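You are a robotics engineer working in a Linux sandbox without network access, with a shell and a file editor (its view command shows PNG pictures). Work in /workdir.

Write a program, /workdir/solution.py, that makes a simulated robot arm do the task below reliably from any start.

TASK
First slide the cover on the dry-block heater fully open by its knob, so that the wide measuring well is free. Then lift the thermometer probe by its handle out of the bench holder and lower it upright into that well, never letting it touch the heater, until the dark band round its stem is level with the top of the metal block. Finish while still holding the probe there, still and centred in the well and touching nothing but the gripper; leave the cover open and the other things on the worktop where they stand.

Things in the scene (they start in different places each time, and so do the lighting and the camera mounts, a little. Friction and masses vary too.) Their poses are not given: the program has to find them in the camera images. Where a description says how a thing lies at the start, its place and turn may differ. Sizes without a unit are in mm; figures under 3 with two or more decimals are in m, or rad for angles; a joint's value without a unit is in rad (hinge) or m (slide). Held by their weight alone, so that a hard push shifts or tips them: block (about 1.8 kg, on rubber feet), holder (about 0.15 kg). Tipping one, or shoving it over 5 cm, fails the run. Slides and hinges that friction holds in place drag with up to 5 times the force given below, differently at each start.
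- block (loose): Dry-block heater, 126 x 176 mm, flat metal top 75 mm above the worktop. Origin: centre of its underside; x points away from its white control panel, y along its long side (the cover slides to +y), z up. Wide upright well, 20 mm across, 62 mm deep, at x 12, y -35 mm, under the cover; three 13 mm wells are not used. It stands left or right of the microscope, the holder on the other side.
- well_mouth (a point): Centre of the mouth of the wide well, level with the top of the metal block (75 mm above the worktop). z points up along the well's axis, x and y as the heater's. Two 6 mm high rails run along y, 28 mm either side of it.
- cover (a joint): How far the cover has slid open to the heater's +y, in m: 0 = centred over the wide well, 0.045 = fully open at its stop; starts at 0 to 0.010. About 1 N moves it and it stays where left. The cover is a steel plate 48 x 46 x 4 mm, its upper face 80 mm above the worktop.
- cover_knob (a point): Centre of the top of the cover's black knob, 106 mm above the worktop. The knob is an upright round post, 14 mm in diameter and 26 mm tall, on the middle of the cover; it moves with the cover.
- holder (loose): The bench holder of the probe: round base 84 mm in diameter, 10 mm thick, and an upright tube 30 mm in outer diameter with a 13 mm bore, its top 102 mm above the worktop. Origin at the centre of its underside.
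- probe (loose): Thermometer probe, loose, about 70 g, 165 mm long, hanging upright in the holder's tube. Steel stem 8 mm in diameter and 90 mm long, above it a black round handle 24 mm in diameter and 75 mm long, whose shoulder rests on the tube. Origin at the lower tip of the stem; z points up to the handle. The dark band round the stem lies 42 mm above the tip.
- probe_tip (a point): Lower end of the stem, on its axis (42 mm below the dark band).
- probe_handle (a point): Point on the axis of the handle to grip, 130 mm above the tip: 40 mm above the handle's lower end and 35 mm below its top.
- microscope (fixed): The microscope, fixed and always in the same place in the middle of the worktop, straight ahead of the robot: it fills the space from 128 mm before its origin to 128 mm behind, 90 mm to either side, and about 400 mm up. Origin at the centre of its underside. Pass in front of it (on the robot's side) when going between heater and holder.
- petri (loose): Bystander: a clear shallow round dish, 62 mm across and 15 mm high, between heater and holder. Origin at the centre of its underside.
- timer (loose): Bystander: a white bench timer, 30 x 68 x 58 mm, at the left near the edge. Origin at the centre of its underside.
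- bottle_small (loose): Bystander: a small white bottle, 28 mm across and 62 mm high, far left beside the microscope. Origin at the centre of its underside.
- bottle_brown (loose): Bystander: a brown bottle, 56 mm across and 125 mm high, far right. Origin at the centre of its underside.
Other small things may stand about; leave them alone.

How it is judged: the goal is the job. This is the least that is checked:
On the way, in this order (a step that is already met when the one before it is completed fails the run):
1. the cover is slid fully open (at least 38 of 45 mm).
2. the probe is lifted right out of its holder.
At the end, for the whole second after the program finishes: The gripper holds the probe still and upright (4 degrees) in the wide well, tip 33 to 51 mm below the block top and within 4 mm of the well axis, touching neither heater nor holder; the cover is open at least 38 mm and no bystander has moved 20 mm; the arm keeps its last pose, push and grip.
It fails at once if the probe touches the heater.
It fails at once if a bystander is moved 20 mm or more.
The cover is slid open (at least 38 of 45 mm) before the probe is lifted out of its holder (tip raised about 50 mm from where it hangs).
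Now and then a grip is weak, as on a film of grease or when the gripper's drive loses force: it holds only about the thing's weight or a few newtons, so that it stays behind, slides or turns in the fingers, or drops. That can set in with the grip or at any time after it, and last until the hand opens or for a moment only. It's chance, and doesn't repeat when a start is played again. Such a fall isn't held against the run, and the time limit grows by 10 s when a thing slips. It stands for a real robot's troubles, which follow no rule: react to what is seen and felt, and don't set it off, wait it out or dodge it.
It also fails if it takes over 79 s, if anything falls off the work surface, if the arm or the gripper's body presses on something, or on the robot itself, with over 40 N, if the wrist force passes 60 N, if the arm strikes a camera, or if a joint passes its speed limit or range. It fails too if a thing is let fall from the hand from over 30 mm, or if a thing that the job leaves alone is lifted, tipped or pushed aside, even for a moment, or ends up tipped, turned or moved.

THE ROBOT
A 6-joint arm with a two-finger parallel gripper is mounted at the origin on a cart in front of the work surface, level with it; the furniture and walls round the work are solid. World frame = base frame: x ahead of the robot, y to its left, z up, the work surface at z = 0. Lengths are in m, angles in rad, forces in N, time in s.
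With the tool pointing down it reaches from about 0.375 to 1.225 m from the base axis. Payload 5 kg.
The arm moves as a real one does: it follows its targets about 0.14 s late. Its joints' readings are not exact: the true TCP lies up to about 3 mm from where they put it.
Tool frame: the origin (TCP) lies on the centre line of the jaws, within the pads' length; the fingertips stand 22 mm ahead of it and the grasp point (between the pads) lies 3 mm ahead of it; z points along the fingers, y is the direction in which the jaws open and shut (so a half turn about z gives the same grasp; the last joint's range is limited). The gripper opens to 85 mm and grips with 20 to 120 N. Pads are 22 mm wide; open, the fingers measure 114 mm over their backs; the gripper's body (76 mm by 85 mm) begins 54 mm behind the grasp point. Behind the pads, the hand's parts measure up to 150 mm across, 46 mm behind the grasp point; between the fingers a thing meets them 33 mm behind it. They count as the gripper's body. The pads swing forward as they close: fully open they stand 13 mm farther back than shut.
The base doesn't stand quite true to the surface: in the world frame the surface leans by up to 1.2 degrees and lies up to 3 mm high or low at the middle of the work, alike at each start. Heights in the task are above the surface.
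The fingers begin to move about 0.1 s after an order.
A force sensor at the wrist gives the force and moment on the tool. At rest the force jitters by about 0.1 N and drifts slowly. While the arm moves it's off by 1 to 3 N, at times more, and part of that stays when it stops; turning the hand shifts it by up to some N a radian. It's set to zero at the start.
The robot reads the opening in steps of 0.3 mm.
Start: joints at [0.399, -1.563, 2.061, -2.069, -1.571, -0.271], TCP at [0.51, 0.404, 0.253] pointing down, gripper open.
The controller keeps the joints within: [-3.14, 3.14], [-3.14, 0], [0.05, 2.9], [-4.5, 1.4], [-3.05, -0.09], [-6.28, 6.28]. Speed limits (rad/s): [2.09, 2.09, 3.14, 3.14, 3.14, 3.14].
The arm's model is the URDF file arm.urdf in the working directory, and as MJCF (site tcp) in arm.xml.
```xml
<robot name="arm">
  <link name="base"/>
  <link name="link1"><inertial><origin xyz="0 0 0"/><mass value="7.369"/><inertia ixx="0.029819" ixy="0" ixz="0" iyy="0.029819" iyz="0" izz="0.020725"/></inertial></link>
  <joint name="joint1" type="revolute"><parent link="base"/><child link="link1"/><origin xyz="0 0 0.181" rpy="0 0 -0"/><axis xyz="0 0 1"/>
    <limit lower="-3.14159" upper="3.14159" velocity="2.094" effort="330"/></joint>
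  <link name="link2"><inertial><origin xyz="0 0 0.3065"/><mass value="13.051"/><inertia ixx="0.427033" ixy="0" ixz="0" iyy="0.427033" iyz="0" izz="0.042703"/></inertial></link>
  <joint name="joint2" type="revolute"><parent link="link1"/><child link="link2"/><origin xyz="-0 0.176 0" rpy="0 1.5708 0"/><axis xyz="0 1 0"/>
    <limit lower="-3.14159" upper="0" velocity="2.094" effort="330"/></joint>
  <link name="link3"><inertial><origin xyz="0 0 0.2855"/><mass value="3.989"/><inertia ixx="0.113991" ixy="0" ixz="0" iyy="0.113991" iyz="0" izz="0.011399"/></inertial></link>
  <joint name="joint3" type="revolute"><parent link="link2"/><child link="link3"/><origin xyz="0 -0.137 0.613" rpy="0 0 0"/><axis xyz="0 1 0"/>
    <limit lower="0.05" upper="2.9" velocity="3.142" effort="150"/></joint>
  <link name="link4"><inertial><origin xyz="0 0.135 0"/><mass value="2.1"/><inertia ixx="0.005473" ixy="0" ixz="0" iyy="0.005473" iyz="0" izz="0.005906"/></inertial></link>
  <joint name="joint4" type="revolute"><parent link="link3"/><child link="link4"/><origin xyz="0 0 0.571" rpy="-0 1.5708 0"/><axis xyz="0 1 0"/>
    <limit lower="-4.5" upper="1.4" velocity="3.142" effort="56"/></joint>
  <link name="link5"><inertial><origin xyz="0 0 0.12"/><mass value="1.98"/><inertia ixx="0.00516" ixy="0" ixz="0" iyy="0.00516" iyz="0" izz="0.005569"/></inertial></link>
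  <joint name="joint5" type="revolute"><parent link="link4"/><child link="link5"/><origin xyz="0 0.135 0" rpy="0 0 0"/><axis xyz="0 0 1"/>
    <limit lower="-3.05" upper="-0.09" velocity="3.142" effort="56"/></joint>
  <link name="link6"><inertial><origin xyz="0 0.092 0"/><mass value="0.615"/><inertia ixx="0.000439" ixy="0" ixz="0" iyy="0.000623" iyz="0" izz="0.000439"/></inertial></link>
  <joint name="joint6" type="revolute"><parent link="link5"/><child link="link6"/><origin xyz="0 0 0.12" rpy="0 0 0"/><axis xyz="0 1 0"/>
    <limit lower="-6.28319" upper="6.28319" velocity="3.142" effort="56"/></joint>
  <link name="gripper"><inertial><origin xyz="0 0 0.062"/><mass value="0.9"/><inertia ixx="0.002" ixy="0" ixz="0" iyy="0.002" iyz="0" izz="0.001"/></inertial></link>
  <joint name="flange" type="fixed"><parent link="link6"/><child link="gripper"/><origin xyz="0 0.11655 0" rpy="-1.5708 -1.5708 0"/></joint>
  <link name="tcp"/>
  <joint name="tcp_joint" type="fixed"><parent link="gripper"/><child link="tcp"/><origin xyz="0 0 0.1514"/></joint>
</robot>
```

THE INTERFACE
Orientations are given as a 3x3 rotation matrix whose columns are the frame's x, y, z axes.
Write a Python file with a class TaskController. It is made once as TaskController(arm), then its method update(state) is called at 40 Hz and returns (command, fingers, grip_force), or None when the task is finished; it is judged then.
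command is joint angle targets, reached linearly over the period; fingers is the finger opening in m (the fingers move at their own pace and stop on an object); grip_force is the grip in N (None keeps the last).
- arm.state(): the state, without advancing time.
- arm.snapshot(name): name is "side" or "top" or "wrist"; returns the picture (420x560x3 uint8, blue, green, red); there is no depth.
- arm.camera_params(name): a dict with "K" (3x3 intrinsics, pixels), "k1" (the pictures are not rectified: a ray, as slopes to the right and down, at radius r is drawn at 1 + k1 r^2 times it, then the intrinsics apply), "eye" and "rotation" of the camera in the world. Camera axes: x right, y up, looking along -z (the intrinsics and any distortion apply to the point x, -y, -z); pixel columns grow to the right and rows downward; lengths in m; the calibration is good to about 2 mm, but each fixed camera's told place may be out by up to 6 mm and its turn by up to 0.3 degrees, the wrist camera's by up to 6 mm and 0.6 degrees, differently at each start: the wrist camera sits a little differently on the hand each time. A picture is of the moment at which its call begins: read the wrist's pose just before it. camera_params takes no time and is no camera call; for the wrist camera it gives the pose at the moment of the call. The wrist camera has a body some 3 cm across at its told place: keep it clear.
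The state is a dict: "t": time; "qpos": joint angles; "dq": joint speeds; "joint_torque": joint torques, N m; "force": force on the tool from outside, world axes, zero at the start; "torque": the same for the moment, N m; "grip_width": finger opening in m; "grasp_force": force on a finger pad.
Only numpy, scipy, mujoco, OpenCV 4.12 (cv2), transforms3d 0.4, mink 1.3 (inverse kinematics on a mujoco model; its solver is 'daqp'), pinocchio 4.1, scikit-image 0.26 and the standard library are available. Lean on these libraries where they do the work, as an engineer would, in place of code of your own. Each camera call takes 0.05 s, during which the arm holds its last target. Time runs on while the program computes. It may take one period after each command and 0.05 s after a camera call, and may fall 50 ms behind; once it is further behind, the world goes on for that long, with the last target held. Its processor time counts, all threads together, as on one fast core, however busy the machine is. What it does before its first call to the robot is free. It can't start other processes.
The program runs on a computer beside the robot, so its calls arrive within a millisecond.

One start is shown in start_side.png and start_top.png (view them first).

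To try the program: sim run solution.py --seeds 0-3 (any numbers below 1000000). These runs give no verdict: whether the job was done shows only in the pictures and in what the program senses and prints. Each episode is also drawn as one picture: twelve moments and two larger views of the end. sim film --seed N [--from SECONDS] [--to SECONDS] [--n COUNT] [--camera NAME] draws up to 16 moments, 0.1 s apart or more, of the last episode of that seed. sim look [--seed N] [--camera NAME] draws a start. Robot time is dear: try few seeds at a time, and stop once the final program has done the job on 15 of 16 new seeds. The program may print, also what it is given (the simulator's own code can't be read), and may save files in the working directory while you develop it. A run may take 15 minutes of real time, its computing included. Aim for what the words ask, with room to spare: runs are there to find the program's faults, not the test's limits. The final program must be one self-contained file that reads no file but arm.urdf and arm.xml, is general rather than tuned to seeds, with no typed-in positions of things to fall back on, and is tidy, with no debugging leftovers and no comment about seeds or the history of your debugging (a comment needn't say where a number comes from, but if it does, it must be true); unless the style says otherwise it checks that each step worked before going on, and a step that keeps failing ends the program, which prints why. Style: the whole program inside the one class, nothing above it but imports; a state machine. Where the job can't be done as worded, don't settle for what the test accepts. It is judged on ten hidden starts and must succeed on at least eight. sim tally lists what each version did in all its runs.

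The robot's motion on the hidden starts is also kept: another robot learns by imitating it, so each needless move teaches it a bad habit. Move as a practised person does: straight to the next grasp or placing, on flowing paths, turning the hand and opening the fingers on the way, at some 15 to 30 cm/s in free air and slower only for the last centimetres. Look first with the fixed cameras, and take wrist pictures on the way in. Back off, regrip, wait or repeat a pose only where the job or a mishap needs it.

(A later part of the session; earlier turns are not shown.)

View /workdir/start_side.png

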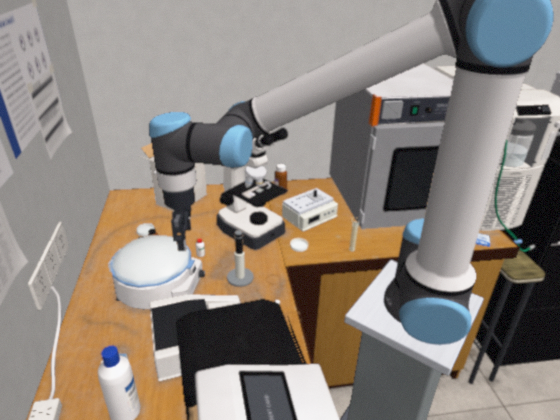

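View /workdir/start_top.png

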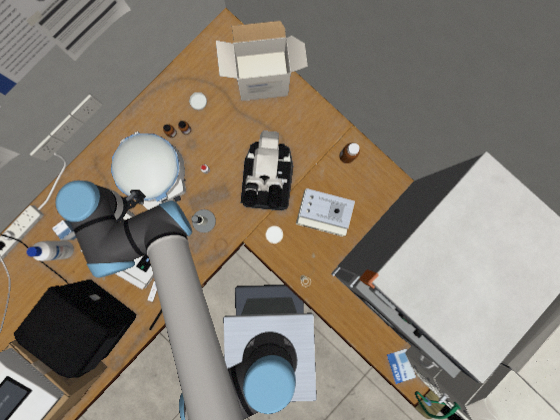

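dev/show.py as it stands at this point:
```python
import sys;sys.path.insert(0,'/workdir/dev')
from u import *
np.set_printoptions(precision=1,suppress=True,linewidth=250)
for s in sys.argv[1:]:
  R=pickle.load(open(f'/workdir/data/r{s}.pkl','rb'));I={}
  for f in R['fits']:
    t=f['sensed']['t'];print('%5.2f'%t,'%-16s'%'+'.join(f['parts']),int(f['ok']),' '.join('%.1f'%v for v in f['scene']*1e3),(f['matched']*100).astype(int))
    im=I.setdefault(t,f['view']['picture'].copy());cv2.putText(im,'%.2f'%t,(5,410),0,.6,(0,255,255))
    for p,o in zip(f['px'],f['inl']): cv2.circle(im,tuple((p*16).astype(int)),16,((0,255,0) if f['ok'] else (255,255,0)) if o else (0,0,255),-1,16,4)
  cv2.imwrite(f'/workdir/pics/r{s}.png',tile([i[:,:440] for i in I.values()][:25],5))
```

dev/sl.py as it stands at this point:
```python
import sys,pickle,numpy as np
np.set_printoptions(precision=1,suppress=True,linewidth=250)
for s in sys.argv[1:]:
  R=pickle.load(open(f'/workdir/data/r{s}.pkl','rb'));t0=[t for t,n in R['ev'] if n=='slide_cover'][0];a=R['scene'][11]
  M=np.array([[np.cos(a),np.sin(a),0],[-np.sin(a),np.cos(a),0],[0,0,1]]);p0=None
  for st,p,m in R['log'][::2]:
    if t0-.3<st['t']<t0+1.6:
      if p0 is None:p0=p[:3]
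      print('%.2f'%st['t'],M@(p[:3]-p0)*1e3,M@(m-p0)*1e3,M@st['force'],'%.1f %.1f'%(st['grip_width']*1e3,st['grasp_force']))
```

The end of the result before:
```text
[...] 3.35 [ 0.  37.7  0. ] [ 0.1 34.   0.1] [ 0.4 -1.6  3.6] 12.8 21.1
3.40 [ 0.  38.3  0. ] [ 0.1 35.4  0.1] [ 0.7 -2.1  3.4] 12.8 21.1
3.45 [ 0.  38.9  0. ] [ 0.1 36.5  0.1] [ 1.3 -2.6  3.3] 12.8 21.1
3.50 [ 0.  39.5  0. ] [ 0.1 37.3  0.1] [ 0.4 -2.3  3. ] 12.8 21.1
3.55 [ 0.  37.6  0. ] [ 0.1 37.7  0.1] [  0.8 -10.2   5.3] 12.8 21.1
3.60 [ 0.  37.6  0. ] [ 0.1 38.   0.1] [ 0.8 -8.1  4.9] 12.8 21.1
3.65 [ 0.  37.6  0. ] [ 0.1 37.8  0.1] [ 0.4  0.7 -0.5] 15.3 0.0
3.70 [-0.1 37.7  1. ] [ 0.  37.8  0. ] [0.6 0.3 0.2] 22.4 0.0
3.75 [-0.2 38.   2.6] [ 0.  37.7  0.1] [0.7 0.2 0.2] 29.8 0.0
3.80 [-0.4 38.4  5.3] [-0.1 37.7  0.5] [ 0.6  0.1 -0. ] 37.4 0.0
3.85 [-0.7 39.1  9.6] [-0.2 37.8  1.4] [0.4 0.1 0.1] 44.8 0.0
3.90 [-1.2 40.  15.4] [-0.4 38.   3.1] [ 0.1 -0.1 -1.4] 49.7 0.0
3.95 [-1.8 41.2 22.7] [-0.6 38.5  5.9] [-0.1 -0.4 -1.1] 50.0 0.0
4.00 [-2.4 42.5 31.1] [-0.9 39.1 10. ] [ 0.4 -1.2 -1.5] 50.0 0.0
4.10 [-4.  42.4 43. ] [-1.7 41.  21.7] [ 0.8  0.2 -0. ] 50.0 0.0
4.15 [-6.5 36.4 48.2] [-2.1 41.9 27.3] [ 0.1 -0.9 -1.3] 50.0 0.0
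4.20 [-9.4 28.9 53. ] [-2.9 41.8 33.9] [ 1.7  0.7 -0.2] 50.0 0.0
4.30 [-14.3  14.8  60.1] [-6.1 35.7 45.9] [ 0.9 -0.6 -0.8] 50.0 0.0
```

```bash
cd /workdir; sed -i 's/\[:36\]//; s/if (x\[.ok.\] or x\[.matched.\]\[0\]>.6)/if x["ok"]/' dev/ba.py; export OMP_NUM_THREADS=1; python3 dev/ba.py data/r{0,3,4,5,6,7}.pkl | tail -8; python3 dev/show.py 4 5 | grep -v pads
```

View /workdir/pics/film_35_5.png

```text
{'pads': (0.34, 0.81), 'block': (0.1, 0.94), 'knob': (0.1, 0.99), 'holder': (0.15, 0.87), 'hung': (0.16, 0.97), 'held': (0.21, 0.84), 'well': (0.08, 1.0)}
pe=20.1(0.8) ph=-0.3(0.1) pt=7.0(2.0) pw=11.0(0.1) pr=2.0(0.1) x0=45.9(0.1) x1=50.0(0.1) sc=2.0(0.0) sz=-1.0(0.0) ax=28.5(0.0) aw=2.7(0.0) az=5.3(0.1) ktz=28.8(0.1) y0=50.0(0.1) y1=119.9(0.1) sr=6.5(0.0) sx=24.0(0.0) sy=96.9(0.1) wr=10.0(0.0) wz=-1.0(0.0) kb=7.9(0.0) kz=5.2(0.1) kr=6.9(0.0) kt=6.6(0.0) br=41.1(0.1) b0=0.7(0.7) b1=8.7(0.7) tr=14.8(0.0) tz=101.4(0.6) hr=11.7(0.0) h0=91.0(0.6) h1=91.4(0.6) rr=11.7(0.1) r0=149.3(0.6) r1=153.7(0.6) cr=9.9(0.1) cz=164.2(0.6) st=4.0(0.0) bdr=3.9(0.2) bd0=39.8(0.7) bd1=43.1(0.7) tipr=3.5(0.4) tipz=0.2(0.9) F=0.0(10.0) K1=0.0(10.0)
[  -2.7    4.6   -0.4   -0.6   -3.     1.6    2.2   11.5  474.7  166.6   76.  -292.3    0.2  443.  -170.4    0.7   -0.1    0.3   -1.4   -0.1   -1.     8.6   -1.9]
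[  -0.9    1.7   -2.5   -1.4   -2.7    3.7    1.1    8.9  516.9 -315.5   74.7   48.9    6.1  487.5  152.2    0.3    0.1    0.1   -2.6   -0.2   -1.     8.3    2.2]
[  -0.4   -1.7    4.3    2.1   -0.1    2.2    2.2   10.6  485.8  180.7   75.9 -249.4    7.8  572.5 -218.8   -0.2   -0.3    0.    -0.4    0.    -0.4    6.5    0.7]
[  -1.8   -3.6    1.9   -1.5    1.7   13.1    1.8    9.8  528.3 -245.4   75.2 -117.3    4.5  548.7  172.2    0.4    0.4   -0.1   -0.7   -0.1   -0.3    9.8   -3.1]
[  -2.6    2.6   -4.3   -0.7   -3.9    0.6    2.7   11.5  478.4  166.1   75.8  -77.6    9.7  597.8 -257.1   -0.8   -0.2    0.1   -2.6    0.1   -1.6    1.1   -0.9]
[   1.8    1.    -1.3    3.5    1.1   -2.5    1.9    8.4  543.8 -309.5   74.5 -167.4    4.5  401.3  209.1    1.9    0.    -0.3   -1.2   -0.2   -1.2    4.6    1.1]
 1.32 block            1 -0.5 -1.1 1.8 -1.1 -0.6 -0.7 1.4 3.9 485.2 179.7 74.4 -253.1 5.0 568.0 -216.0 0.0 0.0 0.0 0.0 0.0 0.0 0.0 0.0 [89]
 1.57 block+knob       1 -0.7 -1.1 2.7 -0.4 -2.4 -0.0 2.9 4.0 486.0 179.9 74.3 -250.3 7.9 568.0 -216.0 0.0 0.0 0.0 0.0 0.0 0.0 0.0 0.0 [100 100]
 1.82 block+knob       1 -0.8 -1.0 2.8 -0.6 -2.9 -0.6 1.8 6.5 486.1 179.8 74.5 -250.9 8.0 568.0 -216.0 0.0 0.0 0.0 0.0 0.0 0.0 0.0 0.0 [ 98 100]
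 4.03 block+knob       1 -0.8 -1.0 2.8 -0.6 -3.0 -0.7 2.3 6.9 486.2 180.1 74.6 -250.5 45.2 568.0 -216.0 0.0 0.0 0.0 0.0 0.0 0.0 0.0 0.0 [100 100]
 4.22 block+knob       1 -0.8 -1.0 2.8 -0.8 -3.1 -0.8 2.9 7.4 486.2 180.1 74.6 -250.4 45.2 568.0 -216.0 0.0 0.0 0.0 0.0 0.0 0.0 0.0 0.0 [100 100]
 6.12 holder+hung      1 -0.8 -1.2 3.0 0.4 -3.0 -0.5 4.0 7.4 486.2 180.3 74.6 -250.1 45.2 573.0 -218.1 0.4 -0.1 -0.0 0.0 0.0 0.0 0.0 0.0 [93 92]
 6.38 holder+hung      1 -0.7 -1.2 3.0 0.5 -3.0 -0.8 4.1 7.2 486.2 180.3 74.6 -250.4 45.2 573.1 -218.1 0.4 -0.1 -0.2 0.0 0.0 0.0 0.0 0.0 [92 98]
 6.58 holder+hung      1 -0.7 -1.3 3.0 0.9 -2.6 -0.7 4.0 7.6 486.1 180.3 74.7 -250.5 45.2 573.0 -218.1 0.2 -0.1 -0.2 0.0 0.0 0.0 0.0 0.0 [ 89 100]
 6.83 holder+hung      1 -0.6 -1.4 3.1 1.3 -2.2 -0.7 3.9 7.8 486.1 180.3 74.7 -250.8 45.2 572.6 -218.3 0.2 -0.1 -0.2 0.0 0.0 0.0 0.0 0.0 [ 91 100]
 7.92 held             1 -0.7 -1.4 2.9 1.2 -2.4 -0.5 3.8 7.7 486.1 180.2 74.6 -250.5 45.2 572.7 -218.3 0.1 -0.1 -0.2 0.2 -0.1 -0.8 -0.9 -7.6 [84]
 8.28 held             1 -0.7 -1.4 2.8 1.2 -2.7 -0.9 4.1 7.5 486.1 180.2 74.5 -250.7 45.2 572.8 -218.3 0.1 -0.1 -0.2 0.3 -0.2 -0.6 3.6 7.0 [82]
 9.72 held             1 -0.7 -1.4 2.9 1.2 -2.6 -0.9 4.2 7.5 486.1 180.2 74.5 -250.7 45.2 572.8 -218.3 0.1 -0.1 -0.2 0.2 -0.2 -0.5 3.8 5.4 [92]
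 9.72 block            1 -0.7 -1.3 3.1 1.3 -2.6 0.4 3.2 8.0 487.1 180.9 75.9 -249.6 45.2 572.5 -218.4 0.1 -0.1 -0.2 0.3 -0.2 -0.5 4.9 5.0 [100]
10.28 held             1 -0.7 -1.3 3.1 1.3 -2.6 0.4 3.2 8.0 487.1 180.9 75.9 -249.7 45.2 572.5 -218.4 0.1 -0.1 -0.2 0.3 -0.2 -0.5 5.1 4.7 [88]
10.28 block+knob       1 -1.0 -1.1 2.9 0.2 -3.6 2.6 1.4 7.9 486.3 180.3 75.9 -247.0 45.2 572.8 -218.8 0.1 -0.1 -0.2 0.2 -0.2 -0.6 6.8 6.0 [100  83]
10.57 held             1 -1.0 -1.1 2.9 0.2 -3.7 2.6 1.4 7.9 486.4 180.3 75.9 -247.0 45.2 572.8 -218.8 0.0 -0.1 -0.2 0.3 -0.2 -0.6 6.7 7.9 [84]
10.57 block+knob+well  1 -1.0 -1.1 2.9 0.3 -3.6 2.6 1.9 8.2 486.7 180.3 75.4 -247.1 45.1 572.7 -218.8 0.0 -0.1 -0.1 0.3 -0.2 -0.6 6.8 7.8 [ 97 100 100]
10.95 held             1 -1.0 -1.1 2.9 0.3 -3.6 2.6 1.9 8.2 486.7 180.3 75.4 -247.1 45.1 572.8 -218.8 0.0 -0.1 -0.1 0.4 -0.2 -0.6 6.6 8.4 [87]
10.95 block+knob+well  1 -0.9 -1.1 2.9 -0.0 -3.2 2.9 1.8 8.4 487.2 180.2 75.0 -246.9 45.0 572.8 -218.8 0.0 -0.1 -0.1 0.4 -0.2 -0.6 7.0 8.7 [ 98 100 100]
11.30 held             1 -0.9 -1.1 2.9 -0.0 -3.2 2.9 1.8 8.4 487.2 180.2 75.0 -246.9 45.0 572.8 -218.8 0.0 -0.1 -0.1 0.5 -0.2 -0.6 6.7 8.5 [88]
11.30 block+knob+well  1 -0.9 -1.0 2.9 -0.2 -3.0 3.1 1.5 8.6 487.2 180.1 74.9 -246.6 45.0 572.8 -218.9 0.0 -0.1 -0.1 0.5 -0.2 -0.6 7.0 8.6 [ 96 100 100]
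11.70 held             1 -0.9 -1.0 2.9 -0.2 -3.0 3.1 1.6 8.6 487.2 180.1 74.9 -246.6 45.0 572.8 -218.9 0.0 -0.1 -0.1 0.5 -0.2 -0.6 7.0 9.1 [89]
11.70 block+knob+well  1 -0.9 -1.0 2.9 -0.1 -2.9 3.2 1.7 8.7 487.1 180.1 74.9 -246.6 45.0 572.7 -218.9 0.0 -0.1 -0.1 0.5 -0.2 -0.6 7.1 8.9 [ 98 100 100]
12.32 held             1 -0.9 -1.0 2.9 -0.1 -2.9 3.2 1.7 8.7 487.1 180.1 74.9 -246.6 45.0 572.7 -218.9 0.0 -0.1 -0.1 0.5 -0.2 -0.6 7.0 8.5 [90]
12.32 block+knob+well  1 -0.9 -1.1 2.9 -0.0 -2.8 3.3 1.7 8.8 487.1 180.0 75.0 -246.5 45.0 572.7 -218.9 0.0 -0.1 -0.1 0.5 -0.2 -0.6 7.1 8.4 [ 96 100 100]
 3.08 block+knob       1 -1.4 -3.2 0.5 -2.8 1.6 1.0 5.4 0.6 528.1 -251.9 74.0 -136.3 9.9 553.0 171.0 0.0 0.0 0.0 0.0 0.0 0.0 0.0 0.0 [97 95]
 3.33 block+knob       1 -1.6 -3.2 0.7 -2.9 0.7 2.0 6.1 0.7 528.4 -251.7 74.1 -133.9 9.9 553.0 171.0 0.0 0.0 0.0 0.0 0.0 0.0 0.0 0.0 [ 97 100]
 3.55 block+knob       1 -1.6 -3.2 0.7 -2.6 0.4 2.5 7.2 1.6 528.2 -251.4 74.1 -132.7 9.9 553.0 171.0 0.0 0.0 0.0 0.0 0.0 0.0 0.0 0.0 [100 100]
 6.15 block+knob       1 -2.0 -3.4 0.7 -1.5 -2.4 0.7 9.5 0.5 529.1 -245.3 73.7 -124.8 45.1 553.0 171.0 0.0 0.0 0.0 0.0 0.0 0.0 0.0 0.0 [ 96 100]
 6.35 block+knob       1 -1.9 -3.4 0.8 -1.6 -1.8 1.2 9.3 1.2 529.2 -245.1 73.7 -123.5 45.1 553.0 171.0 0.0 0.0 0.0 0.0 0.0 0.0 0.0 0.0 [96 97]
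 8.12 holder+hung      1 -1.9 -3.4 0.6 -1.9 -1.6 1.4 9.5 1.7 529.3 -245.2 73.7 -123.3 45.1 550.2 173.9 2.0 0.4 -0.3 0.0 0.0 0.0 0.0 0.0 [ 90 100]
 8.35 holder+hung      1 -2.0 -3.4 0.6 -1.6 -1.8 3.2 8.8 3.0 529.3 -245.2 73.8 -122.1 45.2 549.9 174.0 1.3 0.4 -0.3 0.0 0.0 0.0 0.0 0.0 [89 98]
 8.60 holder+hung      1 -2.0 -3.4 0.5 -1.4 -1.5 4.2 8.5 4.3 529.2 -245.3 73.8 -121.6 45.2 549.8 173.9 0.8 0.4 -0.3 0.0 0.0 0.0 0.0 0.0 [ 86 100]
 8.85 holder+hung      1 -1.9 -3.4 0.5 -1.2 -1.1 4.3 8.7 4.9 529.2 -245.3 73.8 -121.8 45.2 549.7 173.7 0.6 0.4 -0.2 0.0 0.0 0.0 0.0 0.0 [ 87 100]
 9.95 held             1 -1.9 -3.4 0.6 -1.2 -1.0 4.5 8.4 5.1 529.1 -245.3 73.9 -121.7 45.2 549.6 173.8 0.7 0.4 -0.2 -0.2 -0.2 -0.3 -2.6 -0.2 [90]
10.30 held             1 -1.9 -3.4 0.6 -1.1 -1.1 4.2 8.7 4.9 529.2 -245.3 73.9 -121.8 45.2 549.6 173.8 0.7 0.4 -0.2 -0.1 -0.3 -0.5 0.5 -1.7 [90]
11.80 held             1 -1.9 -3.4 0.5 -1.1 -1.2 4.2 8.8 4.9 529.2 -245.3 73.8 -121.8 45.2 549.7 173.7 0.6 0.4 -0.2 0.0 -0.3 -0.4 1.1 0.8 [94]
11.80 block+well       1 -1.8 -3.4 0.5 -1.1 -0.4 4.4 8.4 5.3 530.1 -244.5 73.6 -121.8 45.2 549.6 173.6 0.6 0.4 -0.2 0.1 -0.3 -0.4 1.7 0.7 [100 100]
12.32 held             1 -1.8 -3.5 0.5 -1.1 -0.5 4.4 8.4 5.2 530.2 -244.5 73.5 -121.8 45.2 549.6 173.6 0.6 0.4 -0.2 0.2 -0.4 -0.4 1.9 1.6 [95]
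12.32 block+knob+well  1 -1.9 -3.2 0.4 -2.6 -0.8 5.8 6.6 4.4 530.8 -245.1 73.8 -120.5 45.2 549.8 173.3 0.6 0.4 -0.3 0.2 -0.4 -0.4 3.0 3.1 [100  94 100]
12.65 held             1 -1.9 -3.2 0.4 -2.6 -0.8 5.8 6.6 4.4 530.8 -245.1 73.8 -120.5 45.2 549.8 173.3 0.6 0.4 -0.3 0.3 -0.4 -0.4 3.0 3.5 [95]
12.65 block+knob+well  1 -1.9 -3.2 0.4 -2.3 -0.3 6.0 6.4 4.9 530.4 -245.2 73.8 -120.8 45.1 549.7 173.3 0.6 0.4 -0.3 0.3 -0.4 -0.4 3.4 3.1 [100 100 100]
13.03 held             1 -1.9 -3.2 0.4 -2.3 -0.3 6.0 6.4 4.9 530.4 -245.3 73.8 -120.8 45.1 549.7 173.3 0.6 0.4 -0.3 0.4 -0.4 -0.4 3.9 4.4 [94]
13.03 block+knob+well  1 -1.8 -3.2 0.4 -2.3 -0.0 6.3 6.0 5.1 530.2 -245.5 73.9 -120.6 45.1 549.6 173.2 0.6 0.4 -0.3 0.4 -0.4 -0.4 4.3 4.4 [100  92 100]
13.38 held             1 -1.8 -3.2 0.4 -2.3 -0.0 6.3 6.0 5.1 530.2 -245.5 73.9 -120.6 45.1 549.6 173.2 0.6 0.4 -0.3 0.5 -0.5 -0.3 4.4 4.2 [94]
13.38 block+knob+well  1 -1.8 -3.2 0.4 -2.2 0.1 6.4 6.0 5.2 530.0 -245.5 73.9 -120.2 45.1 549.6 173.2 0.6 0.5 -0.2 0.5 -0.5 -0.3 4.5 4.1 [ 97  94 100]
13.78 held             1 -1.8 -3.2 0.4 -2.2 0.1 6.4 6.0 5.2 530.0 -245.5 73.9 -120.2 45.1 549.6 173.2 0.6 0.5 -0.2 0.5 -0.5 -0.3 4.7 4.3 [94]
13.78 block+knob+well  1 -1.8 -3.2 0.4 -2.1 0.1 6.6 5.9 5.3 529.8 -245.5 74.0 -119.9 45.1 549.6 173.2 0.6 0.5 -0.2 0.5 -0.5 -0.3 4.9 4.2 [ 93 100 100]
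14.38 held             1 -1.8 -3.2 0.4 -2.1 0.1 6.6 5.9 5.3 529.8 -245.5 74.0 -119.9 45.1 549.6 173.2 0.6 0.5 -0.2 0.5 -0.5 -0.3 4.8 3.3 [93]
14.38 block+knob+well  1 -1.8 -3.3 0.4 -2.0 0.2 6.8 5.9 5.4 529.6 -245.5 74.2 -119.6 45.1 549.5 173.2 0.6 0.5 -0.2 0.5 -0.5 -0.3 5.0 3.2 [ 98 100 100]
```

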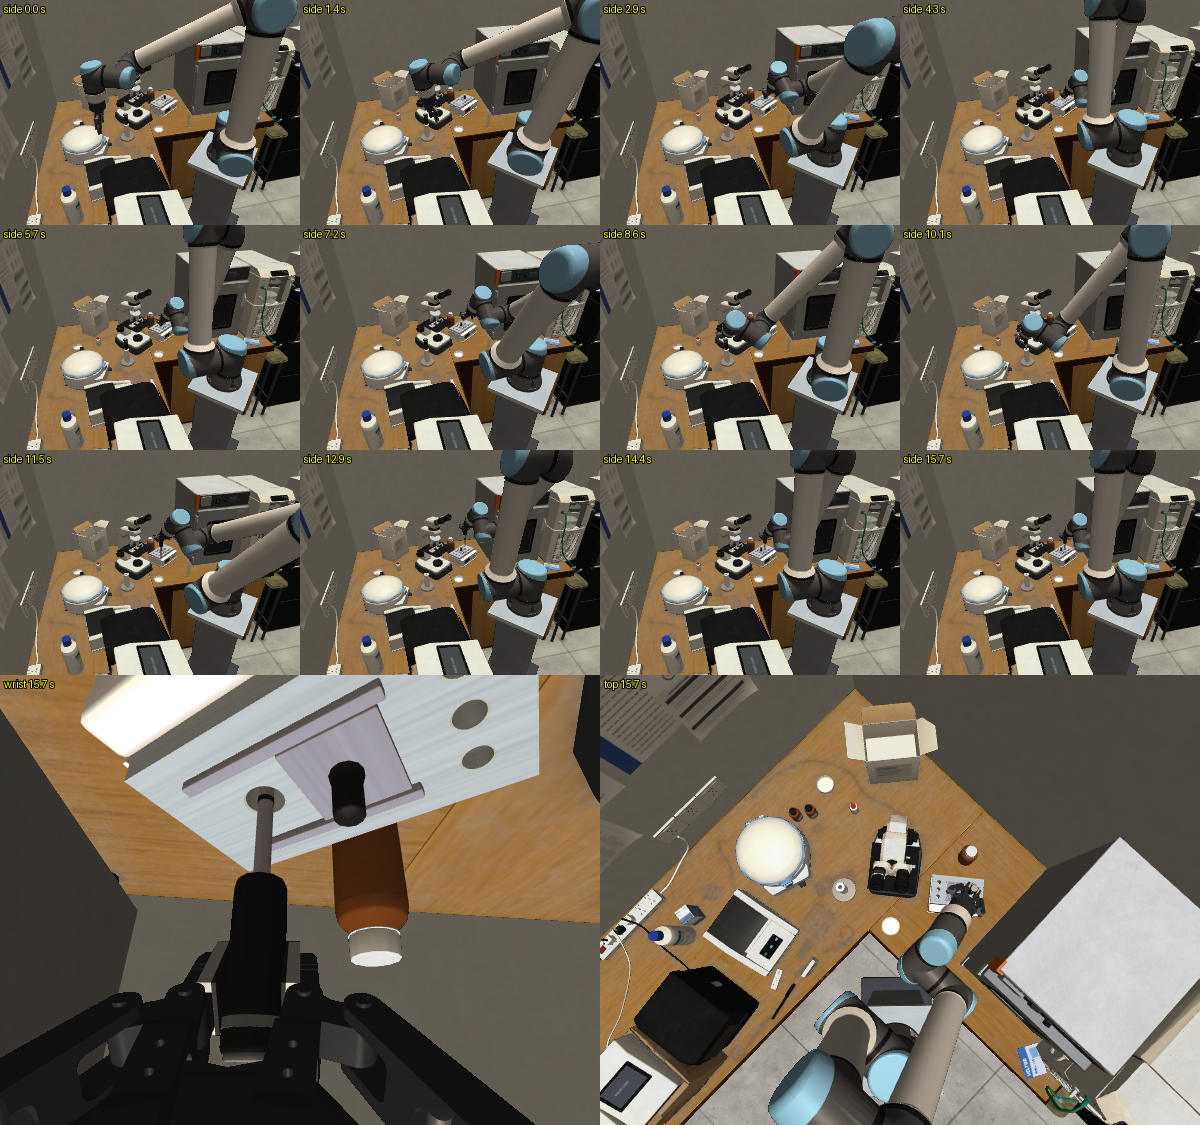

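```bash
cd /workdir; python3 dev/sl.py 5 | sed -n 4,36p; cp dev/dims_new.py dev/dims.py; python3 - <<'E'
import pickle,numpy as np
for s in [0,3,4,5,6,7]:
  R=pickle.load(open(f'/workdir/data/r{s}.pkl','rb'));t0=R['ev'][1][0];t1=R['ev'][2][0];a=R['scene'][11];al=np.array([-np.sin(a),np.cos(a),0])
  A=[f['scene'] for f in R['fits'] if f['sensed']['t']<t0][-1];B=[f['scene'] for f in R['fits'] if f['sensed']['t']>t0][1]
  L=[l for l in R['log'] if t0<=l[0]['t']<=t1];mv=np.array([(l[2]-L[0][2])@al for l in L])-(.045-A[12]);F=np.array([-l[0]['force']@al for l in L])
  print(s,'heater moved',((B-A)[8:10]*1e3).round(1),'cover %.1f'%(B[12]*1e3),[(round(float(m)*1e3,1),round(float(f),1)) for m,f in zip(mv,F) if -2<m*1e3<3])
E
```

```text
4.28 [0. 0. 0.] [-0.1  0.   0.2] [-0.5 -0.4 -0.3] 28.1 0.0
4.33 [0. 0. 0.] [-0.1  0.   0.1] [-0.3 -0.5 -0.1] 20.5 0.0
4.38 [0. 0. 0.] [-0. -0.  0.] [-6.2 -2.6  3.5] 13.1 13.1
4.42 [-0.   0.2  0. ] [-0.1 -0.1  0. ] [-5.  -0.8  4. ] 12.8 21.2
4.47 [-0.1  1.2  0. ] [-0.1 -0.1  0. ] [-5.2 -0.8  3.8] 12.8 21.2
4.53 [-0.1  3.4  0. ] [-0.1  0.   0.1] [-5.1 -3.5  3.1] 12.8 21.1
4.58 [-0.1  7.1  0. ] [-0.1  0.4  0.1] [-4.3 -4.7  2. ] 12.8 21.0
4.62 [-0.1 11.7  0.1] [-0.1  1.6  0.1] [-3.3 -4.5  1.1] 12.8 20.9
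4.67 [-0.1 16.7  0.1] [-0.1  3.9  0.1] [-3.  -4.8  0. ] 12.8 20.8
4.72 [-0.1 21.6  0.2] [-0.1  7.2  0.1] [-3.  -4.8  0.3] 12.8 20.8
4.78 [-0.  26.4  0.2] [-0.1 11.3  0.1] [-4.  -5.  -0.4] 12.8 20.7
4.83 [-0.  30.3  0.2] [-0.1 15.8  0.1] [-3.3 -4.1 -2.1] 12.8 20.7
4.88 [-0.  32.9  0.2] [-0.1 20.4  0.1] [-3.5 -3.7 -1.6] 12.8 20.6
4.92 [-0.1 34.2  0.2] [-0.1 24.7  0.1] [-1.6 -3.4 -3. ] 12.8 20.5
4.97 [-0.1 35.   0.2] [-0.1 28.3  0.1] [-1.6 -3.3 -3.2] 12.8 20.5
5.03 [-0.  35.6  0.2] [-0.1 31.   0.1] [-0.4 -3.  -3.1] 12.8 20.4
5.08 [-0.  36.2  0.3] [-0.1 32.8  0.1] [-0.1 -2.9 -3.4] 12.8 20.4
5.12 [-0.  36.8  0.3] [-0.1 34.1  0.1] [ 0.7 -3.8 -3.2] 12.8 20.4
5.17 [ 0.  37.4  0.3] [-0.1 35.   0.1] [ 0.9 -5.1 -3.4] 12.8 20.3
5.22 [ 0.  38.   0.3] [-0.1 35.7  0.2] [-0.5 -6.  -3.4] 12.8 20.3
5.28 [ 0.  38.6  0.3] [-0.1 36.3  0.2] [-0.5 -5.9 -3.6] 12.8 20.4
5.33 [ 0.1 39.2  0.3] [-0.1 37.   0.2] [-0.1 -5.7 -3.8] 12.8 20.4
5.38 [ 0.1 39.8  0.3] [-0.1 37.6  0.2] [-0.7 -5.7 -4. ] 12.8 20.4
5.42 [ 0.1 40.4  0.3] [-0.1 38.2  0.2] [-0.6 -5.9 -4.2] 12.8 20.4
5.47 [ 0.1 41.   0.3] [-0.1 38.8  0.2] [-0.3 -6.  -4.5] 12.8 20.4
5.53 [ 0.1 41.5  0.3] [-0.  39.4  0.2] [-0.2 -6.  -4.2] 12.8 20.4
5.58 [ 0.1 41.9  0.3] [-0.  40.   0.2] [ 0.1 -5.9 -4.2] 12.8 20.4
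5.62 [ 0.1 42.1  0.3] [-0.  40.6  0.2] [-0.4 -5.9 -4.3] 12.8 20.4
5.67 [ 0.1 40.6  0.3] [-0.  41.1  0.2] [-0.5 -6.2 -4.4] 12.8 20.4
5.72 [ 0.1 40.6  0.3] [-0.  41.2  0.1] [-0.1 -4.3 -3.7] 12.8 20.4
5.78 [ 0.1 40.6  0.3] [-0.  41.1  0.1] [-0.1 -0.5 -0.4] 15.3 0.0
5.83 [-0.2 40.7  1.2] [ 0.1 40.9  0.2] [-0.3 -0.9  0.2] 22.4 0.0
5.88 [-0.7 41.   2.7] [ 0.1 40.7  0.3] [-0.4 -1.  -0.2] 29.8 0.0
0 heater moved [-0.2  0.4] cover 45.0 [(-1.5, 3.9), (-1.0, 3.8), (-0.5, 3.6), (-0.1, 3.4), (0.3, 6.1), (0.6, 10.5), (0.8, 9.8), (1.1, 7.9), (1.1, 7.8), (1.0, 6.3), (0.9, 0.5)]
3 heater moved [-0.3  0.8] cover 45.1 [(-1.9, 2.7), (-1.3, 3.1), (-0.7, 2.9), (-0.3, 2.6), (0.1, 2.7), (0.5, 6.8), (0.8, 5.7), (1.0, 5.2), (1.1, 5.1), (1.0, 3.0), (0.9, 0.4)]
4 heater moved [0.1 0.3] cover 45.2 [(-1.6, 2.1), (-1.0, 2.6), (-0.6, 2.6), (-0.1, 2.5), (0.3, 2.3), (0.5, 9.7), (0.7, 10.2), (0.9, 8.5), (1.0, 8.1), (0.8, 6.2), (0.8, -0.7)]
5 heater moved [1.  6.3] cover 45.1 [(-1.5, 3.0), (-1.0, 3.8), (-0.5, 3.7), (-0.0, 5.1), (0.3, 5.3), (0.7, 6.0), (1.0, 5.6), (1.3, 5.9), (1.6, 6.1), (2.0, 5.7), (2.3, 5.5), (2.6, 5.7), (2.9, 5.7)]
6 heater moved [-0.1  0.6] cover 45.0 [(-1.5, 0.7), (-1.0, 1.1), (-0.5, 1.2), (-0.0, 1.8), (0.3, 7.3), (0.6, 8.5), (0.8, 6.6), (0.8, 6.9), (0.7, 5.3), (0.6, 0.1), (0.6, 0.2)]
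7 heater moved [0.2 0.9] cover 45.2 [(-1.8, 4.0), (-1.2, 3.9), (-0.7, 4.3), (-0.3, 4.1), (0.1, 4.3), (0.5, 4.0), (0.8, 8.7), (1.1, 6.7), (1.3, 6.0), (1.3, 5.6), (1.2, 3.8), (1.1, 0.1), (1.1, -0.0)]
```

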